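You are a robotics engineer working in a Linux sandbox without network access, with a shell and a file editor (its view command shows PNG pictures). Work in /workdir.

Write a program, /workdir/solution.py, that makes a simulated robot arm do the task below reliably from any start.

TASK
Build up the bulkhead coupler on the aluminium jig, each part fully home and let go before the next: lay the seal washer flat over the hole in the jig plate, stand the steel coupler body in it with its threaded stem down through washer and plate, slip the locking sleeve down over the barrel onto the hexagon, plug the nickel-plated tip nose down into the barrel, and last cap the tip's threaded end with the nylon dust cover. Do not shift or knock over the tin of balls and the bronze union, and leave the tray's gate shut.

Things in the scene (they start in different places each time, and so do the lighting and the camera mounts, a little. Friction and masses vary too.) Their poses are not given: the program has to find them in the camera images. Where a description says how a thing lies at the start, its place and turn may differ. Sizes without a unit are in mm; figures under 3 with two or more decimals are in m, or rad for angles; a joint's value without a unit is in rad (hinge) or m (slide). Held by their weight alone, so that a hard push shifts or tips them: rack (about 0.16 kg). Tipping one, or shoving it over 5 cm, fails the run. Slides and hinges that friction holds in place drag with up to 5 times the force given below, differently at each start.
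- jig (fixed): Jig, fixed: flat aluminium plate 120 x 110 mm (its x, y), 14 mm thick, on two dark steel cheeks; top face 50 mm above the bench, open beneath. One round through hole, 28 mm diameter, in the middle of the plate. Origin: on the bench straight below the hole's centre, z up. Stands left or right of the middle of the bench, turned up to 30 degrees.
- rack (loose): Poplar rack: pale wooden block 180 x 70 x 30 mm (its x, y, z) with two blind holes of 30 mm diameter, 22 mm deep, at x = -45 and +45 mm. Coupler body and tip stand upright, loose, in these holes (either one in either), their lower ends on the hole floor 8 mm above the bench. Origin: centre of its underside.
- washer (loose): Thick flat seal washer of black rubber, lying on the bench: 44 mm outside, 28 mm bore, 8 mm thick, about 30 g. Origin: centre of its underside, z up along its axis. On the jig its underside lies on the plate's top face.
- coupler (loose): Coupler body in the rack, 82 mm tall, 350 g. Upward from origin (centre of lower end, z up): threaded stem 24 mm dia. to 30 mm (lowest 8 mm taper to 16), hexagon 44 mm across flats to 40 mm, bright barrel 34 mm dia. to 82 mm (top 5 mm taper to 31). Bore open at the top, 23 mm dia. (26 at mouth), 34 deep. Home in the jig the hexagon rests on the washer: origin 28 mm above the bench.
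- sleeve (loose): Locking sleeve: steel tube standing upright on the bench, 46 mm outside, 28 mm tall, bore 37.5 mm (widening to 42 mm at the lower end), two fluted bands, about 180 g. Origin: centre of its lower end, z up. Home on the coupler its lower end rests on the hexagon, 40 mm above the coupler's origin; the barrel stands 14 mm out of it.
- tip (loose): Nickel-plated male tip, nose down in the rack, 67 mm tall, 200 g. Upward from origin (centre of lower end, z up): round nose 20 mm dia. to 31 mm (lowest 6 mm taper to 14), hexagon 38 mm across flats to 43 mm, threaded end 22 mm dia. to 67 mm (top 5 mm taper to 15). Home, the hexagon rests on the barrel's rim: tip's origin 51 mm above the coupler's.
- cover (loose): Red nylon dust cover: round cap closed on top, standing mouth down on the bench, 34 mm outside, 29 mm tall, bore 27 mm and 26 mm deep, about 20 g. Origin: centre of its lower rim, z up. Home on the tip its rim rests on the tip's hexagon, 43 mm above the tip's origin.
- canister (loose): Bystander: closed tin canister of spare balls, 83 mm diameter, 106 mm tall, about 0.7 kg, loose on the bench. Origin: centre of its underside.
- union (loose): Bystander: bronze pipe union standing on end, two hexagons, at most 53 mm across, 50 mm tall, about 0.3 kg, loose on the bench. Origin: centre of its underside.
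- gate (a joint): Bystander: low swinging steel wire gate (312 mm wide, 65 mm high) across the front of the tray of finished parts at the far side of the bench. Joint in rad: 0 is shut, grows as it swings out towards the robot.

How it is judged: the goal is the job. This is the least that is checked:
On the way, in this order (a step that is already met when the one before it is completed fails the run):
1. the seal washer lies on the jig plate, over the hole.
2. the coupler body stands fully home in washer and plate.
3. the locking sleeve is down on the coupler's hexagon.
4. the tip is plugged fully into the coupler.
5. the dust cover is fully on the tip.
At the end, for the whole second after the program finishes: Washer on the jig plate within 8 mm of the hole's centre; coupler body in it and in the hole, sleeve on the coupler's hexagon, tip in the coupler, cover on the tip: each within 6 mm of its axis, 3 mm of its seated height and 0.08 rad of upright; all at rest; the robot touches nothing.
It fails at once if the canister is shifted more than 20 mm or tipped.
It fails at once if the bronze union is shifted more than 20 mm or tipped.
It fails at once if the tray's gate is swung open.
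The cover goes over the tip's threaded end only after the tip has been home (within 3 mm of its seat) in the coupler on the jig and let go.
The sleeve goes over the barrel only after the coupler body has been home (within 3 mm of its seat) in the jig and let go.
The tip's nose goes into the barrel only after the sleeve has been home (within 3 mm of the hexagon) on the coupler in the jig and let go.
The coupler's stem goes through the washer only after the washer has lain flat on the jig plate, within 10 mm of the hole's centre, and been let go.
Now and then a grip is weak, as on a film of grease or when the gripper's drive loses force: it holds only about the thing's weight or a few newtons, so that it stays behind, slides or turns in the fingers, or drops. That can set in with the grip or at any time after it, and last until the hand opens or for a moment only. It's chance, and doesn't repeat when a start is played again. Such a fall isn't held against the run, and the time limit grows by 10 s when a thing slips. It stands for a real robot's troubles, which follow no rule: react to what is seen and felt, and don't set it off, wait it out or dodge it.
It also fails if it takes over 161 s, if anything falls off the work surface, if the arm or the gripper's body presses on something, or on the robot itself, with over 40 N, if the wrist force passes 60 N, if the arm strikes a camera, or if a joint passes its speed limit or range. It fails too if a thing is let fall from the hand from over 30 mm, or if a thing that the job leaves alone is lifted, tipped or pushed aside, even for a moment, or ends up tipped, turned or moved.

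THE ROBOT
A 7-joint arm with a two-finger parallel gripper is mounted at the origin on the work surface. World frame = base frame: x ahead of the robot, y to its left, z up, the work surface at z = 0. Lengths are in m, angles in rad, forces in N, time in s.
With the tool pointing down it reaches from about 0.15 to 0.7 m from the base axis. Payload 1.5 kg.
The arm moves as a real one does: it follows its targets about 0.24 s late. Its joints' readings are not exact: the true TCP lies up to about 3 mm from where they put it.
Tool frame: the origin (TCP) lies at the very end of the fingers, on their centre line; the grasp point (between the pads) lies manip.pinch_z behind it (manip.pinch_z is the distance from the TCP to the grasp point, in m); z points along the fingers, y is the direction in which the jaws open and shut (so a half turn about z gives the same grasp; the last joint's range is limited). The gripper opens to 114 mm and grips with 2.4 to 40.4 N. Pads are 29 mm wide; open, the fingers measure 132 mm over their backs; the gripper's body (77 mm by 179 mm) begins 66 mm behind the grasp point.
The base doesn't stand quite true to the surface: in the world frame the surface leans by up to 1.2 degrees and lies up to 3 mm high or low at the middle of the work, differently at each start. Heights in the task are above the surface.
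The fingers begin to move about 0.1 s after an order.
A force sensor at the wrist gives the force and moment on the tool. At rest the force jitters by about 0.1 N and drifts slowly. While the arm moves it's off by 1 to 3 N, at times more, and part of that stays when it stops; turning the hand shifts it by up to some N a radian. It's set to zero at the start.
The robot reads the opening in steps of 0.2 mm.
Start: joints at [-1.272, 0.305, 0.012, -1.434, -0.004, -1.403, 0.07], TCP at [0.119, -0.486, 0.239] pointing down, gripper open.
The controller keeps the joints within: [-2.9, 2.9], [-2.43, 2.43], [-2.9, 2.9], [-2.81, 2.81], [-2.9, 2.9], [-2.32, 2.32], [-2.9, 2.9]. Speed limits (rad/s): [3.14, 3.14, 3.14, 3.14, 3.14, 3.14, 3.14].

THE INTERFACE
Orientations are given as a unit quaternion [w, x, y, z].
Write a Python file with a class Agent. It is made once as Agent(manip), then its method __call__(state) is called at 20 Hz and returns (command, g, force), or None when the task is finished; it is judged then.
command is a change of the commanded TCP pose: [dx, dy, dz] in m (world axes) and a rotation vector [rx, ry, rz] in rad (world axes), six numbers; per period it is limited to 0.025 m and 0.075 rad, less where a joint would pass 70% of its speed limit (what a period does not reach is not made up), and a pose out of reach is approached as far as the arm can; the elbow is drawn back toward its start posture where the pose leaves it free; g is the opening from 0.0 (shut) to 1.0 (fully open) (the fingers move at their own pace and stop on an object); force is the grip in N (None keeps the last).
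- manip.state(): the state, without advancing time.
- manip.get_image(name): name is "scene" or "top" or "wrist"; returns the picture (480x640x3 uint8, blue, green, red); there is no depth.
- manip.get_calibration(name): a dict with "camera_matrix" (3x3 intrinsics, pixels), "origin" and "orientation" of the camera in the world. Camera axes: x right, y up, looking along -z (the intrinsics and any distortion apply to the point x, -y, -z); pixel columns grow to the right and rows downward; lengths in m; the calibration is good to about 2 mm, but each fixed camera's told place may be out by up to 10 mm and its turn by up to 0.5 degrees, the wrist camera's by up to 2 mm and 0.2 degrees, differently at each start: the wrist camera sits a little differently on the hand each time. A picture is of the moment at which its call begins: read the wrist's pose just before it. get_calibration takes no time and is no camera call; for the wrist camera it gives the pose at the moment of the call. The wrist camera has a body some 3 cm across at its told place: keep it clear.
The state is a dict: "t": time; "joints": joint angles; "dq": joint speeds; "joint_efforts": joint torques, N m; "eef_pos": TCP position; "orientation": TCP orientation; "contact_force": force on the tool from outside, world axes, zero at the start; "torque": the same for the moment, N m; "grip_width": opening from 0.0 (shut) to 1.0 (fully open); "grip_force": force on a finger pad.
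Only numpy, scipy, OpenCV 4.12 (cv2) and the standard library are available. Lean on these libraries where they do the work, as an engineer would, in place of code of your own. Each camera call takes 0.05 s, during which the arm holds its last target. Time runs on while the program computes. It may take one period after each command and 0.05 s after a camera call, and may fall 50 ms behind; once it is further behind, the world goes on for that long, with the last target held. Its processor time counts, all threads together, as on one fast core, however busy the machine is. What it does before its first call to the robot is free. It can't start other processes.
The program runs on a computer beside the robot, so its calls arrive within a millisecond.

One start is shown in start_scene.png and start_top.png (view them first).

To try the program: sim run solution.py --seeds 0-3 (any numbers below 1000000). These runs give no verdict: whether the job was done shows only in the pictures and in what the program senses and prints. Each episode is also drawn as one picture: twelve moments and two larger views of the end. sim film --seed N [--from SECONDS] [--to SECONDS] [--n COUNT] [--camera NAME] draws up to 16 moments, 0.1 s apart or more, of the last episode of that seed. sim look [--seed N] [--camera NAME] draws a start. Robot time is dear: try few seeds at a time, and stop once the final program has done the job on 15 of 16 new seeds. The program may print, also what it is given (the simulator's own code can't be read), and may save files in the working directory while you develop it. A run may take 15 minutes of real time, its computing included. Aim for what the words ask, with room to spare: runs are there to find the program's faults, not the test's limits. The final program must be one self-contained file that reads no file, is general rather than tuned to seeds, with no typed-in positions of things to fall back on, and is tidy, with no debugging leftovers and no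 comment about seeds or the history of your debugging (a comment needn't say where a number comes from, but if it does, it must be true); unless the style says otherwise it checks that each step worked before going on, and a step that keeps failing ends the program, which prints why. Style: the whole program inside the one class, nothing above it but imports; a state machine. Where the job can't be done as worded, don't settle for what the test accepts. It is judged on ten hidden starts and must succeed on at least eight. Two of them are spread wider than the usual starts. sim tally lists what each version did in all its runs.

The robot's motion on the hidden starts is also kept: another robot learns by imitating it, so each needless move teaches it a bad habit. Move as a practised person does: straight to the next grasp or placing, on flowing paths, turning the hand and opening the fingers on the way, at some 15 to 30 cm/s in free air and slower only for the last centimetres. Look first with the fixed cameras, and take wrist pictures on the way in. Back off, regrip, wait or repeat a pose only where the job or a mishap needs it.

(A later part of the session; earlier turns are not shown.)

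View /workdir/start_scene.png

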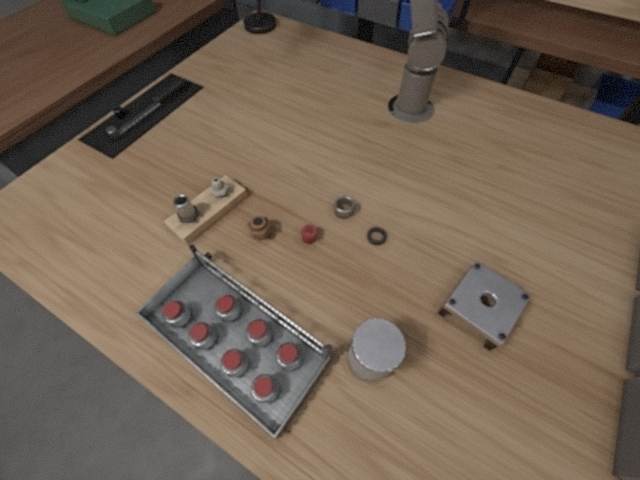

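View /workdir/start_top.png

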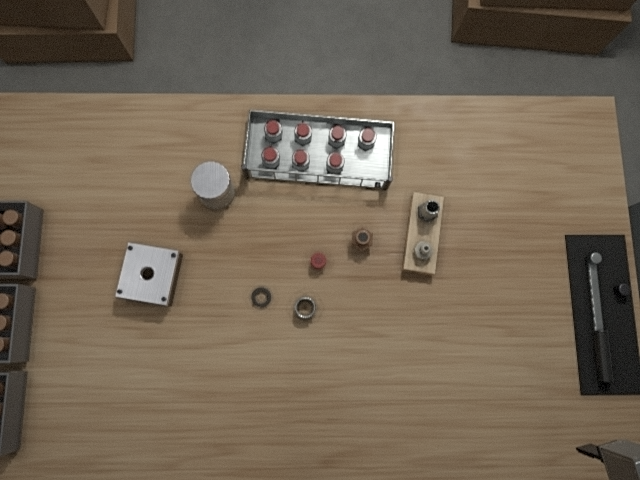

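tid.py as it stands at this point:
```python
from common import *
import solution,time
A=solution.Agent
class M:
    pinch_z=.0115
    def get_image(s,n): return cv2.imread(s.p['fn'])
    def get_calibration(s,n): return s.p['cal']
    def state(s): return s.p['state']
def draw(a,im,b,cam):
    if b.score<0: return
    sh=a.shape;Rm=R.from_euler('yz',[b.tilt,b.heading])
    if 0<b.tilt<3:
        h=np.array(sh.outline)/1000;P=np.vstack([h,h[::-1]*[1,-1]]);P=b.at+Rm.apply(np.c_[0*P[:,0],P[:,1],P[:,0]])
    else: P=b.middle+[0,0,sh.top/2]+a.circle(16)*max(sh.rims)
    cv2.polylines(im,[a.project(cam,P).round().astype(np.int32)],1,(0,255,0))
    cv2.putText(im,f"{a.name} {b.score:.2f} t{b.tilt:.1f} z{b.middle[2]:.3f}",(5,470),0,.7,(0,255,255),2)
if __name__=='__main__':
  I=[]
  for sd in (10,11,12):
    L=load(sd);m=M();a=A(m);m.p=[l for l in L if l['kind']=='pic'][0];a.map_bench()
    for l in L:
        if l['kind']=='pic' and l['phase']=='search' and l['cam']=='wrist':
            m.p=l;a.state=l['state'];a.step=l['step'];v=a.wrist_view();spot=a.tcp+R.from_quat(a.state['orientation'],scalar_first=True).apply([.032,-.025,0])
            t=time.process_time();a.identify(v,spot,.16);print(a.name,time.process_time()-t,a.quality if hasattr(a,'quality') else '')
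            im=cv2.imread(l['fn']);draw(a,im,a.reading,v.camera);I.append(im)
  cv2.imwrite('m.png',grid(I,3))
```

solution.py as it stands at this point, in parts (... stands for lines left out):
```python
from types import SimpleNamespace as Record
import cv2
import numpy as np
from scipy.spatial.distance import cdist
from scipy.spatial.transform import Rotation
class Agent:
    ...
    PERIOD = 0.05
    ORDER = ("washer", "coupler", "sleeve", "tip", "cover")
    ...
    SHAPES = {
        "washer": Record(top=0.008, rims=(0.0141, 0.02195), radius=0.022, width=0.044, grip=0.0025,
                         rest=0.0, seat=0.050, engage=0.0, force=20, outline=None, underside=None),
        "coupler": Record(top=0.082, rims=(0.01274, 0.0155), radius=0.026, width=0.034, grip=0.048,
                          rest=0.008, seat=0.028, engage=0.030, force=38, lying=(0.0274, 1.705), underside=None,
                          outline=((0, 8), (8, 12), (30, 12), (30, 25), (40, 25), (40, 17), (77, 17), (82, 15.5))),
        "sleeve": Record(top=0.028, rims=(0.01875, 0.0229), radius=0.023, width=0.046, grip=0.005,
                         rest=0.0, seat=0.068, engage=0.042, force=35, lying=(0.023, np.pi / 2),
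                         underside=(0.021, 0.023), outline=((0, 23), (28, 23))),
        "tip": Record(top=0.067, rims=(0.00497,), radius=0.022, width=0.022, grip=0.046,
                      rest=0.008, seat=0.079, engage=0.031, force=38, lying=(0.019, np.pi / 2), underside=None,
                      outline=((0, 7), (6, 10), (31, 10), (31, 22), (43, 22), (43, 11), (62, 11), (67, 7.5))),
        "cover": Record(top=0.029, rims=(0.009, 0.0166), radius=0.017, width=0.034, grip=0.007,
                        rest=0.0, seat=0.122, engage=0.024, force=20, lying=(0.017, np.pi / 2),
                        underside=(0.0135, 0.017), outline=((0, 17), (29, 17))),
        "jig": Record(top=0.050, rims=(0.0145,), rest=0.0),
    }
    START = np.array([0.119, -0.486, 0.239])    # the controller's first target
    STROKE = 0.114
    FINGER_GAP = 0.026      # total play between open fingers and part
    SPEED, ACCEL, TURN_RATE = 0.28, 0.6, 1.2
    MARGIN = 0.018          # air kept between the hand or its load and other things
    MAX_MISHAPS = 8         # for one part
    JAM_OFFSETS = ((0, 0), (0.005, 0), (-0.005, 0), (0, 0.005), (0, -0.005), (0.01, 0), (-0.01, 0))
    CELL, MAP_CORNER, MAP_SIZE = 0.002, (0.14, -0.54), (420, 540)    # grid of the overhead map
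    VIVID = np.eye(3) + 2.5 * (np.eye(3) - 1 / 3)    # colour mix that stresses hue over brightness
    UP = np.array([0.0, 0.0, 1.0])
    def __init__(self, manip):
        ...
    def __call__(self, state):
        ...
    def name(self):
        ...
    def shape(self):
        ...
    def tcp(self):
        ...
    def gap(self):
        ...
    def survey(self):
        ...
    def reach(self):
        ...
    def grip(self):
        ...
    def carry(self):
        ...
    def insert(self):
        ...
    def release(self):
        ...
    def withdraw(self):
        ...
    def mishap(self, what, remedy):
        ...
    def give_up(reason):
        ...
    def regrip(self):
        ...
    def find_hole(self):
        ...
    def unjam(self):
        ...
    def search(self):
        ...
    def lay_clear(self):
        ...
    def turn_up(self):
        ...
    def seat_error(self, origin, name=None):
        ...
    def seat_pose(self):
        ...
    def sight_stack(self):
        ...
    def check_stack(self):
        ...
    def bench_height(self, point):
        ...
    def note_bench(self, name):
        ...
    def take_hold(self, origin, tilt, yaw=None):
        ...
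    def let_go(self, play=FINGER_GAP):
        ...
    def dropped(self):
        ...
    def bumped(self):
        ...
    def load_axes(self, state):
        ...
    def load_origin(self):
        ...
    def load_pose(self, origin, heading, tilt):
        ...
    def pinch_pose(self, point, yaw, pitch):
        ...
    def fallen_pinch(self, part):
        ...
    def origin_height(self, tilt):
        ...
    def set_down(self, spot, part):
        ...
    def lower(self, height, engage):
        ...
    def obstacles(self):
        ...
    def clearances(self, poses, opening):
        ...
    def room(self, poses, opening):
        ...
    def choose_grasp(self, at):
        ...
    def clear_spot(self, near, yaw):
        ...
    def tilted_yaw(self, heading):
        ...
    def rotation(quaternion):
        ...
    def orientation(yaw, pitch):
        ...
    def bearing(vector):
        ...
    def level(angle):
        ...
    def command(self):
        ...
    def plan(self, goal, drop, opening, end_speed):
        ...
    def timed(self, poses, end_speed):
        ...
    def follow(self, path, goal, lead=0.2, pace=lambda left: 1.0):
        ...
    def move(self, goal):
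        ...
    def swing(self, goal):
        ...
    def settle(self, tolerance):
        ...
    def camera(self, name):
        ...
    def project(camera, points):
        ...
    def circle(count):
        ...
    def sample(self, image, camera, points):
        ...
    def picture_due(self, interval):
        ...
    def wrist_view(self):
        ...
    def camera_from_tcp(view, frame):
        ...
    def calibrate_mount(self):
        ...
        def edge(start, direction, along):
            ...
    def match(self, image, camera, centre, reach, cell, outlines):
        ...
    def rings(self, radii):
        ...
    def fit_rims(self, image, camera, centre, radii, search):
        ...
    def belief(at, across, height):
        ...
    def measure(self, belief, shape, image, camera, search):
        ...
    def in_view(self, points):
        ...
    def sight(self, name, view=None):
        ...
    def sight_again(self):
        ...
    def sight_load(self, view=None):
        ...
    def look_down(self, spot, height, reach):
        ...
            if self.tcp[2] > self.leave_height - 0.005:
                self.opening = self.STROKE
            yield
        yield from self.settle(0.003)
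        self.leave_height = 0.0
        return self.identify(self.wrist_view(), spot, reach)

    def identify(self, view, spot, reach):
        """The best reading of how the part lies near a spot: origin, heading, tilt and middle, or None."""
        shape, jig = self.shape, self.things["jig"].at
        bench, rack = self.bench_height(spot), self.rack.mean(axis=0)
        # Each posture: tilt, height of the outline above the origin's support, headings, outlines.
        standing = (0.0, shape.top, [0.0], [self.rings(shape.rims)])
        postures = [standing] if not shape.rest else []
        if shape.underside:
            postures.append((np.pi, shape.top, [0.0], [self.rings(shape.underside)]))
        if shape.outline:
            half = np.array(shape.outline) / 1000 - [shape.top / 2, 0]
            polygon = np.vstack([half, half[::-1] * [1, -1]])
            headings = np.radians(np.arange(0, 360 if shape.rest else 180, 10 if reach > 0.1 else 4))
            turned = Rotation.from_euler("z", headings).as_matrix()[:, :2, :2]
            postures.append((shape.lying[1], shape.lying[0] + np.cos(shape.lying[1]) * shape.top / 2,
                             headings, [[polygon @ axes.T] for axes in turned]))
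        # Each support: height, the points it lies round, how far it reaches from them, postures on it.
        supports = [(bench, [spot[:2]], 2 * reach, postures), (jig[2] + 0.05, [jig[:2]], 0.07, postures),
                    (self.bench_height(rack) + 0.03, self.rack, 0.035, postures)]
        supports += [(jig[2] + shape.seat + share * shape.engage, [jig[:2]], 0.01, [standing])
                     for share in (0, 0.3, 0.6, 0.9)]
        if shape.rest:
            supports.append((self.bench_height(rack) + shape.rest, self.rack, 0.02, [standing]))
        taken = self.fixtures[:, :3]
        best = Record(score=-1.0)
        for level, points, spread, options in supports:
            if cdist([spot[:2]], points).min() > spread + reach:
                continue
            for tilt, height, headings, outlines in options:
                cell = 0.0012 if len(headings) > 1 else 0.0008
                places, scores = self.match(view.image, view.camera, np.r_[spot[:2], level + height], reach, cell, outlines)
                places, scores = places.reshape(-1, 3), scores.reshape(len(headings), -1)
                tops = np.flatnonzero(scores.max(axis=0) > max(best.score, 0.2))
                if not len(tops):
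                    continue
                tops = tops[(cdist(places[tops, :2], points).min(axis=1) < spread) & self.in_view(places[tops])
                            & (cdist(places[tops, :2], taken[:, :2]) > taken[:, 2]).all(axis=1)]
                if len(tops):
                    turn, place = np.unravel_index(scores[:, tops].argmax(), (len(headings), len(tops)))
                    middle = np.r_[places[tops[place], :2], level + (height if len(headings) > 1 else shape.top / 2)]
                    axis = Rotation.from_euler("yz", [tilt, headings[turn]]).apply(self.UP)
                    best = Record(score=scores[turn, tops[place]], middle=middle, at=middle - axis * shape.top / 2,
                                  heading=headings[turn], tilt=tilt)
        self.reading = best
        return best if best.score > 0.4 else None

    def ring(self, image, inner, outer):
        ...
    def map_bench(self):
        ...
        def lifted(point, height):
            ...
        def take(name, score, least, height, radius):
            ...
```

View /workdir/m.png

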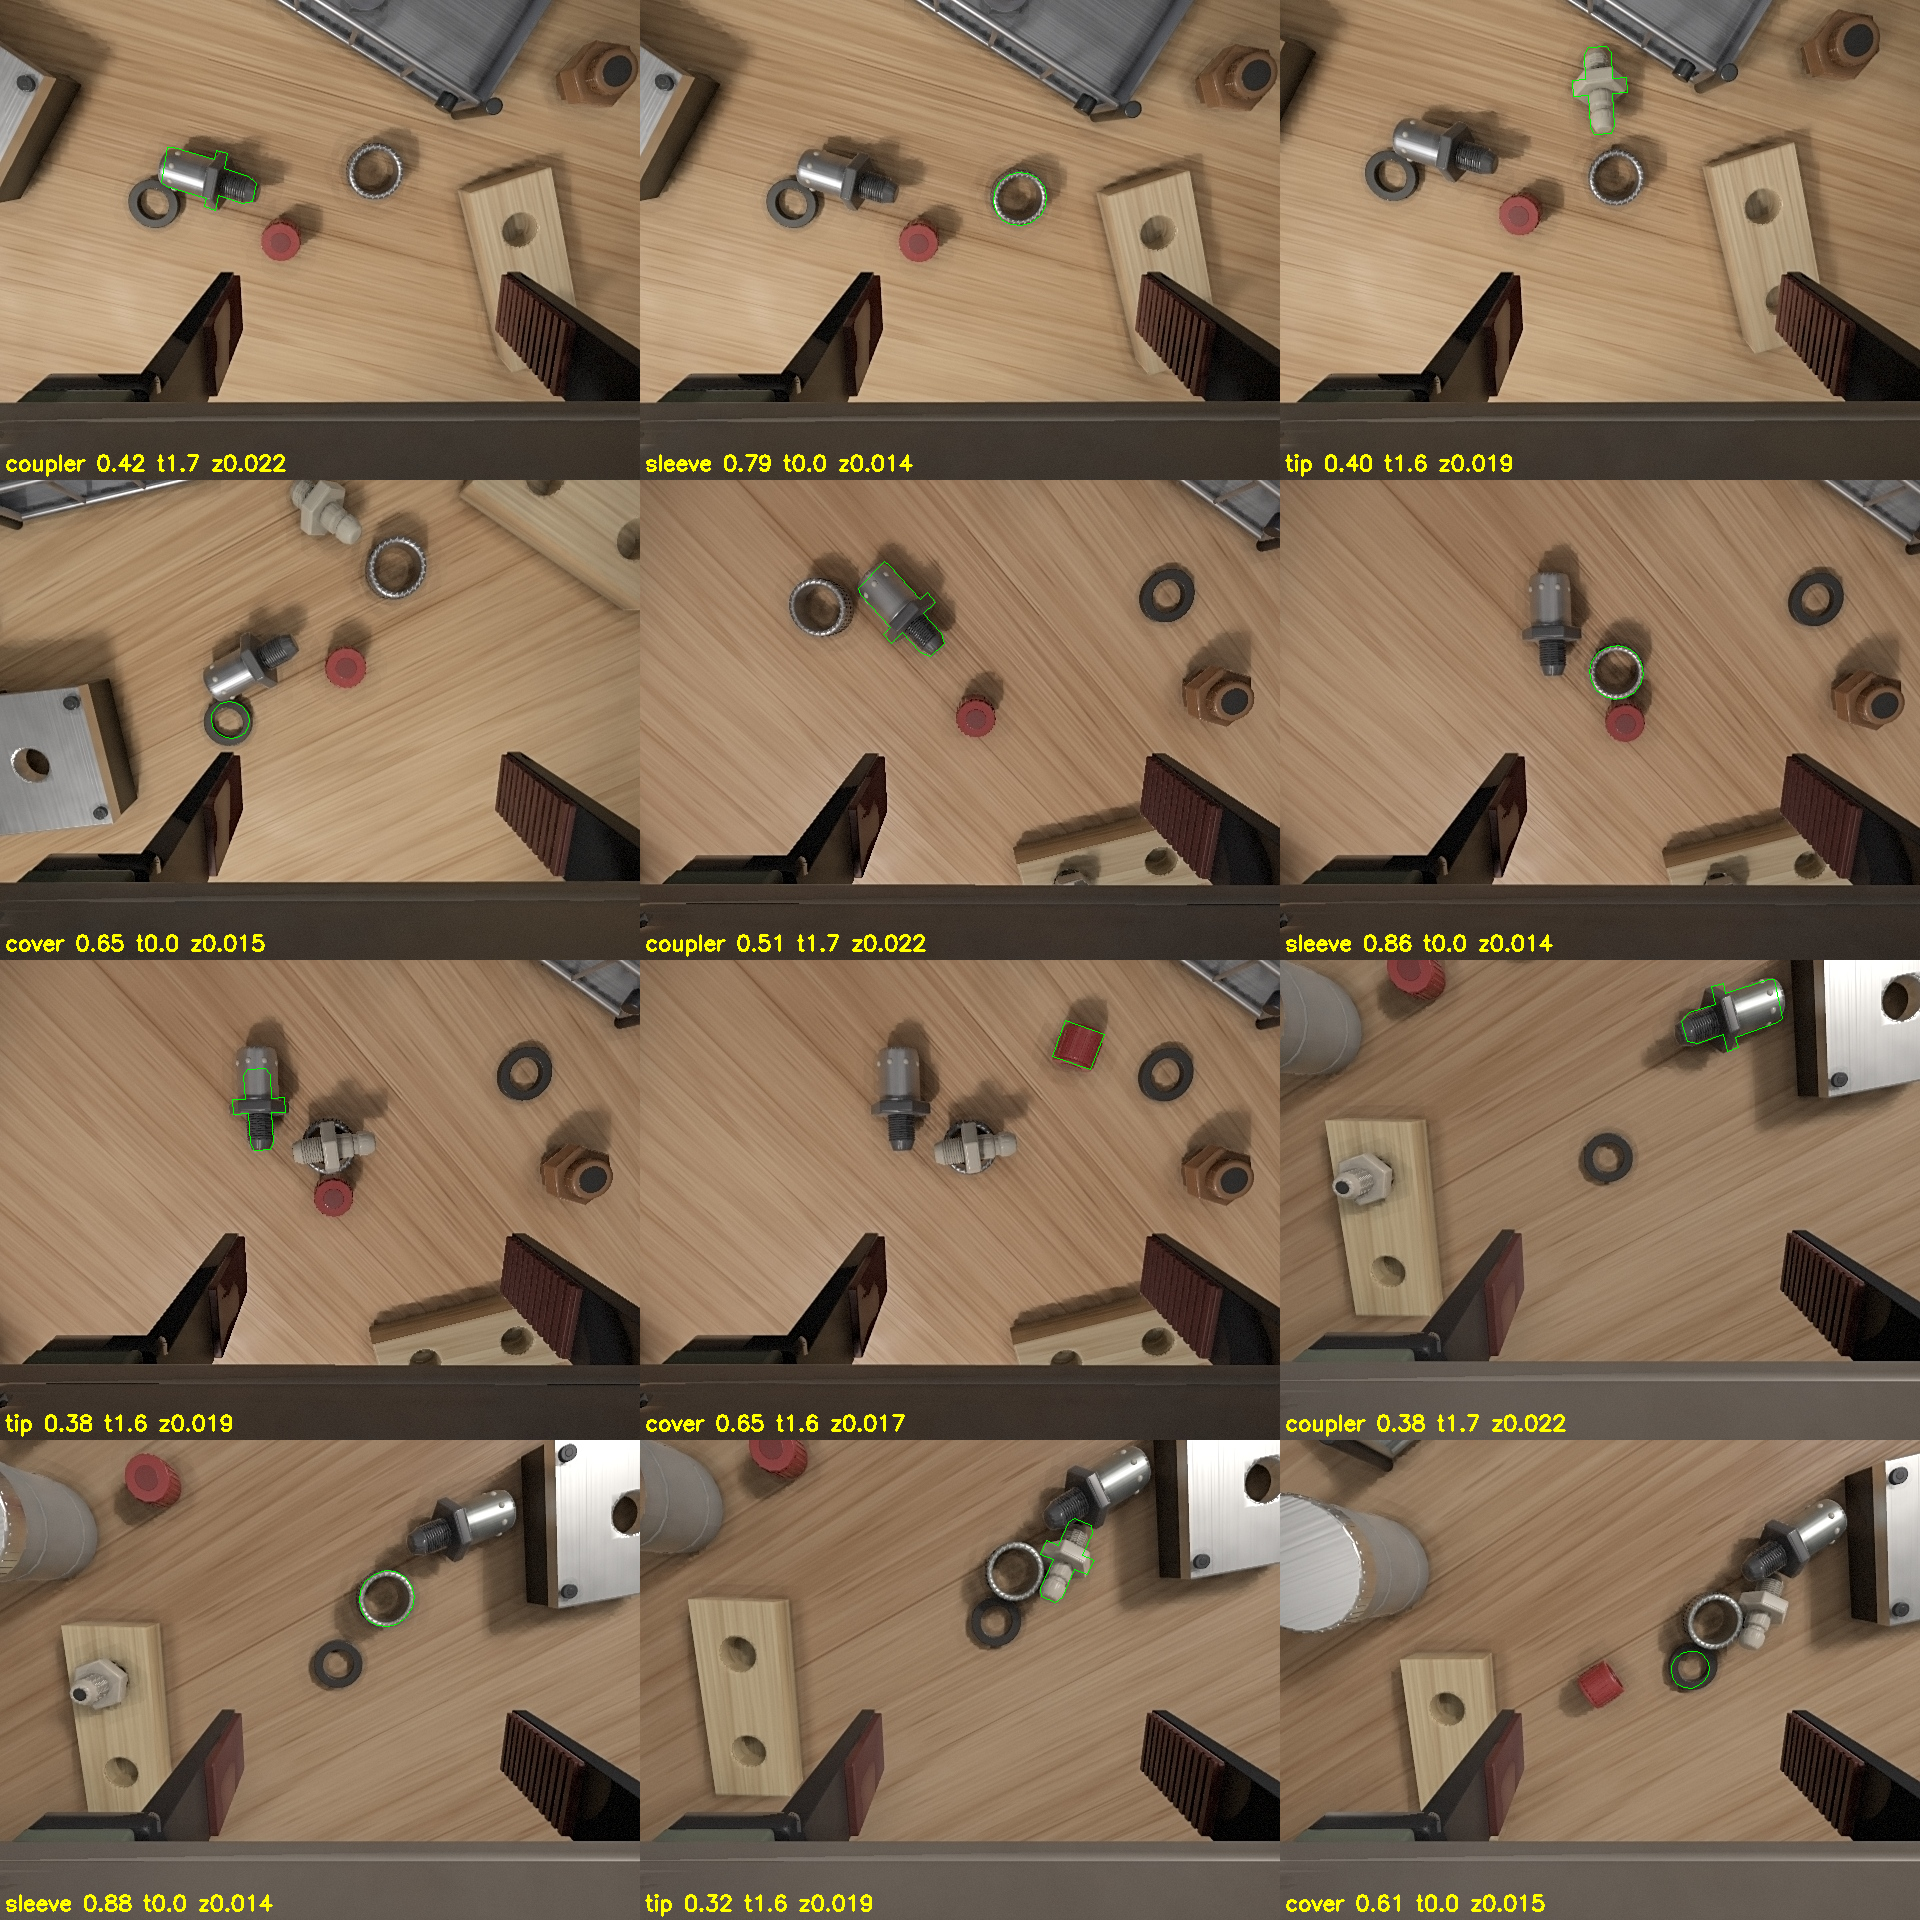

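```bash
cd /workdir; python3 - <<'E'
s=open('solution.py').read()
i=s.index("    def identify(");j=s.index("    def ring(")
s=s[:i]+'''    def postures(self, step):
        """The ways the part can come to rest, each with its outlines seen from above.

        height: of the outline above the support; good: the edge score of a clear sighting;
        probe: radius at which the part's own colour shows.
        """
        shape = self.shape
        postures = [Record(tilt=tilt, height=shape.top, headings=[0.0], outlines=[self.rings(rims)],
                           cell=0.0008, good=good, probe=np.mean(rims))
                    for tilt, rims, good in ((0.0, shape.rims, 0.8), (np.pi, shape.underside, 0.85)) if rims]
        if shape.outline:
            half = np.array(shape.outline) / 1000 - [shape.top / 2, 0]
            polygon = np.vstack([half, half[::-1] * [1, -1]])
            headings = np.radians(np.arange(0, 360 if shape.rest else 180, step))
            outlines = [[polygon @ axes[:2, :2].T] for axes in Rotation.from_euler("z", headings).as_matrix()]
            height, tilt = shape.lying
            postures.append(Record(tilt=tilt, height=height + np.cos(tilt) * shape.top / 2, headings=headings,
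                                   outlines=outlines, cell=0.0012, good=0.48 if shape.rest else 0.65, probe=0.007))
        return postures

    def identify(self, view, spot, reach):
        """The best reading of how the part lies near a spot (origin, heading, tilt, middle), or None."""
        shape, jig = self.shape, self.things["jig"].at
        blue, green, red = cv2.split(view.image / (view.image.sum(axis=2, keepdims=True) + 1))
        if self.name == "cover":
            coloured = np.float32(red - green > np.median((red - green)[:260]) + 0.08)
        else:
            coloured = np.float32(red - blue < 0.75 * np.median((red - blue)[:260]))
        postures = self.postures(10 if reach > 0.1 else 3)
        loose = postures[1:] if shape.rest else postures
        under_rack = self.bench_height(self.rack[3])
        # Each support: height, the points it lies round, how far it reaches from them, postures on it.
        supports = [(self.bench_height(spot), [spot[:2]], 2 * reach, loose),
                    (jig[2] + 0.05, [jig[:2]], 0.07, loose), (under_rack + 0.03, self.rack, 0.035, loose)]
        supports += [(jig[2] + shape.seat + share * shape.engage, [jig[:2]], 0.01, postures[:1])
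                     for share in (0, 0.3, 0.6, 0.9)]
        if shape.rest:
            supports += [(under_rack + height, self.rack, 0.02, postures[:1]) for height in (shape.rest, 0.03)]
        best = Record(score=0.0)
        for level, points, spread, options in supports:
            if cdist([spot[:2]], points).min() > spread + reach:
                continue
            for posture in options:
                places, scores = self.match(view.image, view.camera, np.r_[spot[:2], level + posture.height],
                                            reach, posture.cell, posture.outlines)
                places, scores = places.reshape(-1, 3), scores.reshape(len(scores), -1) / posture.good
                tops = np.argsort(scores.max(axis=0))[-1500:]
                places, scores = places[tops], scores[:, tops]
                colour = self.sample(coloured, view.camera, places[:, None] + posture.probe * self.circle(8))
                scores *= ((cdist(places[:, :2], points).min(axis=1) < spread) & (colour.mean(axis=1) > 0.5)
                           & (cdist(places[:, :2], self.fixtures[:, :2]) > self.fixtures[:, 2]).all(axis=1)
                           & self.in_view(places))
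                turn, place = np.unravel_index(scores.argmax(), scores.shape)
                if scores[turn, place] > best.score:
                    middle = places[place] - shape.top / 2 * self.UP * (posture.tilt in (0.0, np.pi))
                    axis = Rotation.from_euler("yz", [posture.tilt, posture.headings[turn]]).apply(self.UP)
                    best = Record(score=scores[turn, place], middle=middle, at=middle - axis * shape.top / 2,
                                  heading=posture.headings[turn], tilt=posture.tilt)
        self.reading = best
        return best if best.score > 0.6 else None

'''+s[j:]
open('solution.py','w').write(s)
t=open('tid.py').read().replace("b.score<0","b.score<=0");open('tid.py','w').write(t)
E
python3 tid.py | tr '\n' ' '; cp m.png m1.png
cat > drop.py <<'E'

_A=Agent
class Agent(_A):
    """Development only: opens the hand once during the carry of the listed parts."""
    def carry(s):
        g=super().carry()
        if not hasattr(s,'_todo'): s._todo=dict(DROP)
        if s.name not in s._todo: return (yield from g)
        d=s._todo.pop(s.name); t0=s.state['t']; gap=s.load.gap
        while s.state['t']<t0+d:
            try: next(g)
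            except StopIteration: break
            yield
        s.opening=gap+0.012
        for _ in range(3): next(g,None); yield
        for _ in range(2): s.opening=0.0; next(g,None); yield
        try:
            while True: next(g); yield
        except StopIteration as e: return e.value or 'insert'
E
cat > rund.sh <<'E'
(cat solution.py wrap.py; echo "DROP=$2"; cat drop.py) > dev2.py; sim run dev2.py --seeds $1 | tee -a runs.txt | grep -v "printed:" | sed 's/(forces smoothed.*limit)//'
E
sh rund.sh 10-11 "{'coupler':1.3,'tip':1.3,'cover':1.3}"
```

View /workdir/m1.png

```text
coupler 0.5302887199999999  sleeve 0.6441969500000002  tip 0.54319892  cover 0.2766767699999999  coupler 0.24685734000000004  sleeve 0.31508411999999986  tip 0.23522122999999961  cover 0.2638541200000004  coupler 0.4284431599999996  sleeve 0.5875343900000001  tip 0.46054892999999986  cover 0.53806859  seed 10: ran (84.26 s, 4.91 s of it while the program computed)
  peaks : {'wrist_N': 11.2, 'joint_speed': 0.47}
    LOG 28149_177d
    13.3 s: the coupler slipped out of the fingers
    29.6 s: the coupler stands on the rim
    31.1 s: the coupler stands on the rim
    32.8 s: the coupler stands on the rim
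    49.8 s: the tip slipped out of the fingers
    64.6 s: the tip stands on the rim
    67.6 s: the tip is not home
    stopped: cannot find the tip
     survey0@0.0 reach0@0.4 grip0@4.2 carry0@4.8 insert0@6.7 release0@7.3(0.2) reach1@7.6 grip1@10.8 carry1@11.4 WEAK@12.9 search1@13.3 [1.13 t1.7 h1.57 [622.  44.  22.]] [1.16 t1.7 h1.62 [622.  44.  22.]] lay_clear1@17.1 turn_up1@22.9 carry1@26.4 insert1@28.9 unjam1@29.6 insert1@30.3 unjam1@31.1 insert1@31.9 unjam1@32.8 insert1@33.7 release1@35.3(4.3) reach2@35.6 grip2@38.7 carry2@39.3 insert2@41.6 release2@43.5(-2.4) reach3@43.7 grip3@47.2 carry3@47.9 WEAK@49.4 search3@49.8 [0.87 t1.6 h0.70 [619. -24.  20.]] [0.99 t1.6 h0.73 [618. -25.  19.]] lay_clear3@53.3 turn_up3@58.6 carry3@61.4 insert3@63.9 unjam3@64.6 insert3@65.4 release3@66.7(5.5) reach4@67.1 search3@67.6 [0.61 t1.6 h2.79 [614. 171.  73.]] [0.57 t1.6 h1.26 [649. 173.  21.]] [0.55 t1.6 h2.79 [655. 240.  24.]] [0.67 t1.6 h4.36 [556. 257.  21.]] [0.59 t1.6 h1.20 [568. 254.  23.]] [0.78 t1.6 h1.75 [719.  65.  20.]] [0.58 t1.6 h4.87 [717.  66.  20.]] [0.58 t1.6 h4.36 [557. 207.  24.]] finished3@82.4
seed 11: ran (87.78 s, 3.67 s of it while the program computed)
  peaks : {'wrist_N': 13.96, 'joint_speed': 0.55}
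    LOG 28148_2f69
    14.2 s: the coupler slipped out of the fingers
    43.2 s: the tip slipped out of the fingers
    59.4 s: the tip is not home
    74.5 s: the tip does not lie as it seemed to
    stopped: cannot find the tip
     survey0@0.0 reach0@0.4 grip0@4.0 carry0@4.6 insert0@7.3 release0@7.7(4.7) reach1@8.1 grip1@11.7 carry1@12.3 WEAK@13.8 search1@14.2 [1.08 t1.7 h1.57 [563. -14.  22.]] [1.13 t1.7 h1.52 [563. -13.  22.]] lay_clear1@17.5 turn_up1@22.7 carry1@25.5 insert1@28.1 release1@29.7(-1.4) reach2@30.0 grip2@32.7 carry2@33.3 insert2@35.2 release2@36.8(0.9) reach3@37.1 grip3@40.7 carry3@41.3 WEAK@42.8 search3@43.2 [0.78 t1.6 h1.92 [506.   9.  19.]] [0.91 t1.6 h1.94 [507.   9.  19.]] lay_clear3@46.8 turn_up3@51.9 carry3@54.6 insert3@57.1 release3@58.6(4.5) reach4@58.9 search3@59.4 [0.56 t1.6 h4.19 [607. 259.  15.]] [0.84 t1.6 h4.01 [546. 465.  12.]] [0.80 t1.6 h4.03 [546. 466.  13.]] lay_clear3@64.8 turn_up3@72.7 search3@74.5 [0.71 t1.6 h2.44 [144. 424.  14.]] [none] [0.50 t1.6 h3.14 [265. 620.  10.]] [0.56 t1.6 h1.22 [577. 227.  65.]] [none] [0.26 t1.6 h3.67 [278. 286.  13.]] finished3@86.2
seed 10 drawn, picture: /workdir/pics/film_43_10.png
seed 11 drawn, picture: /workdir/pics/film_43_11.png
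2 run
```

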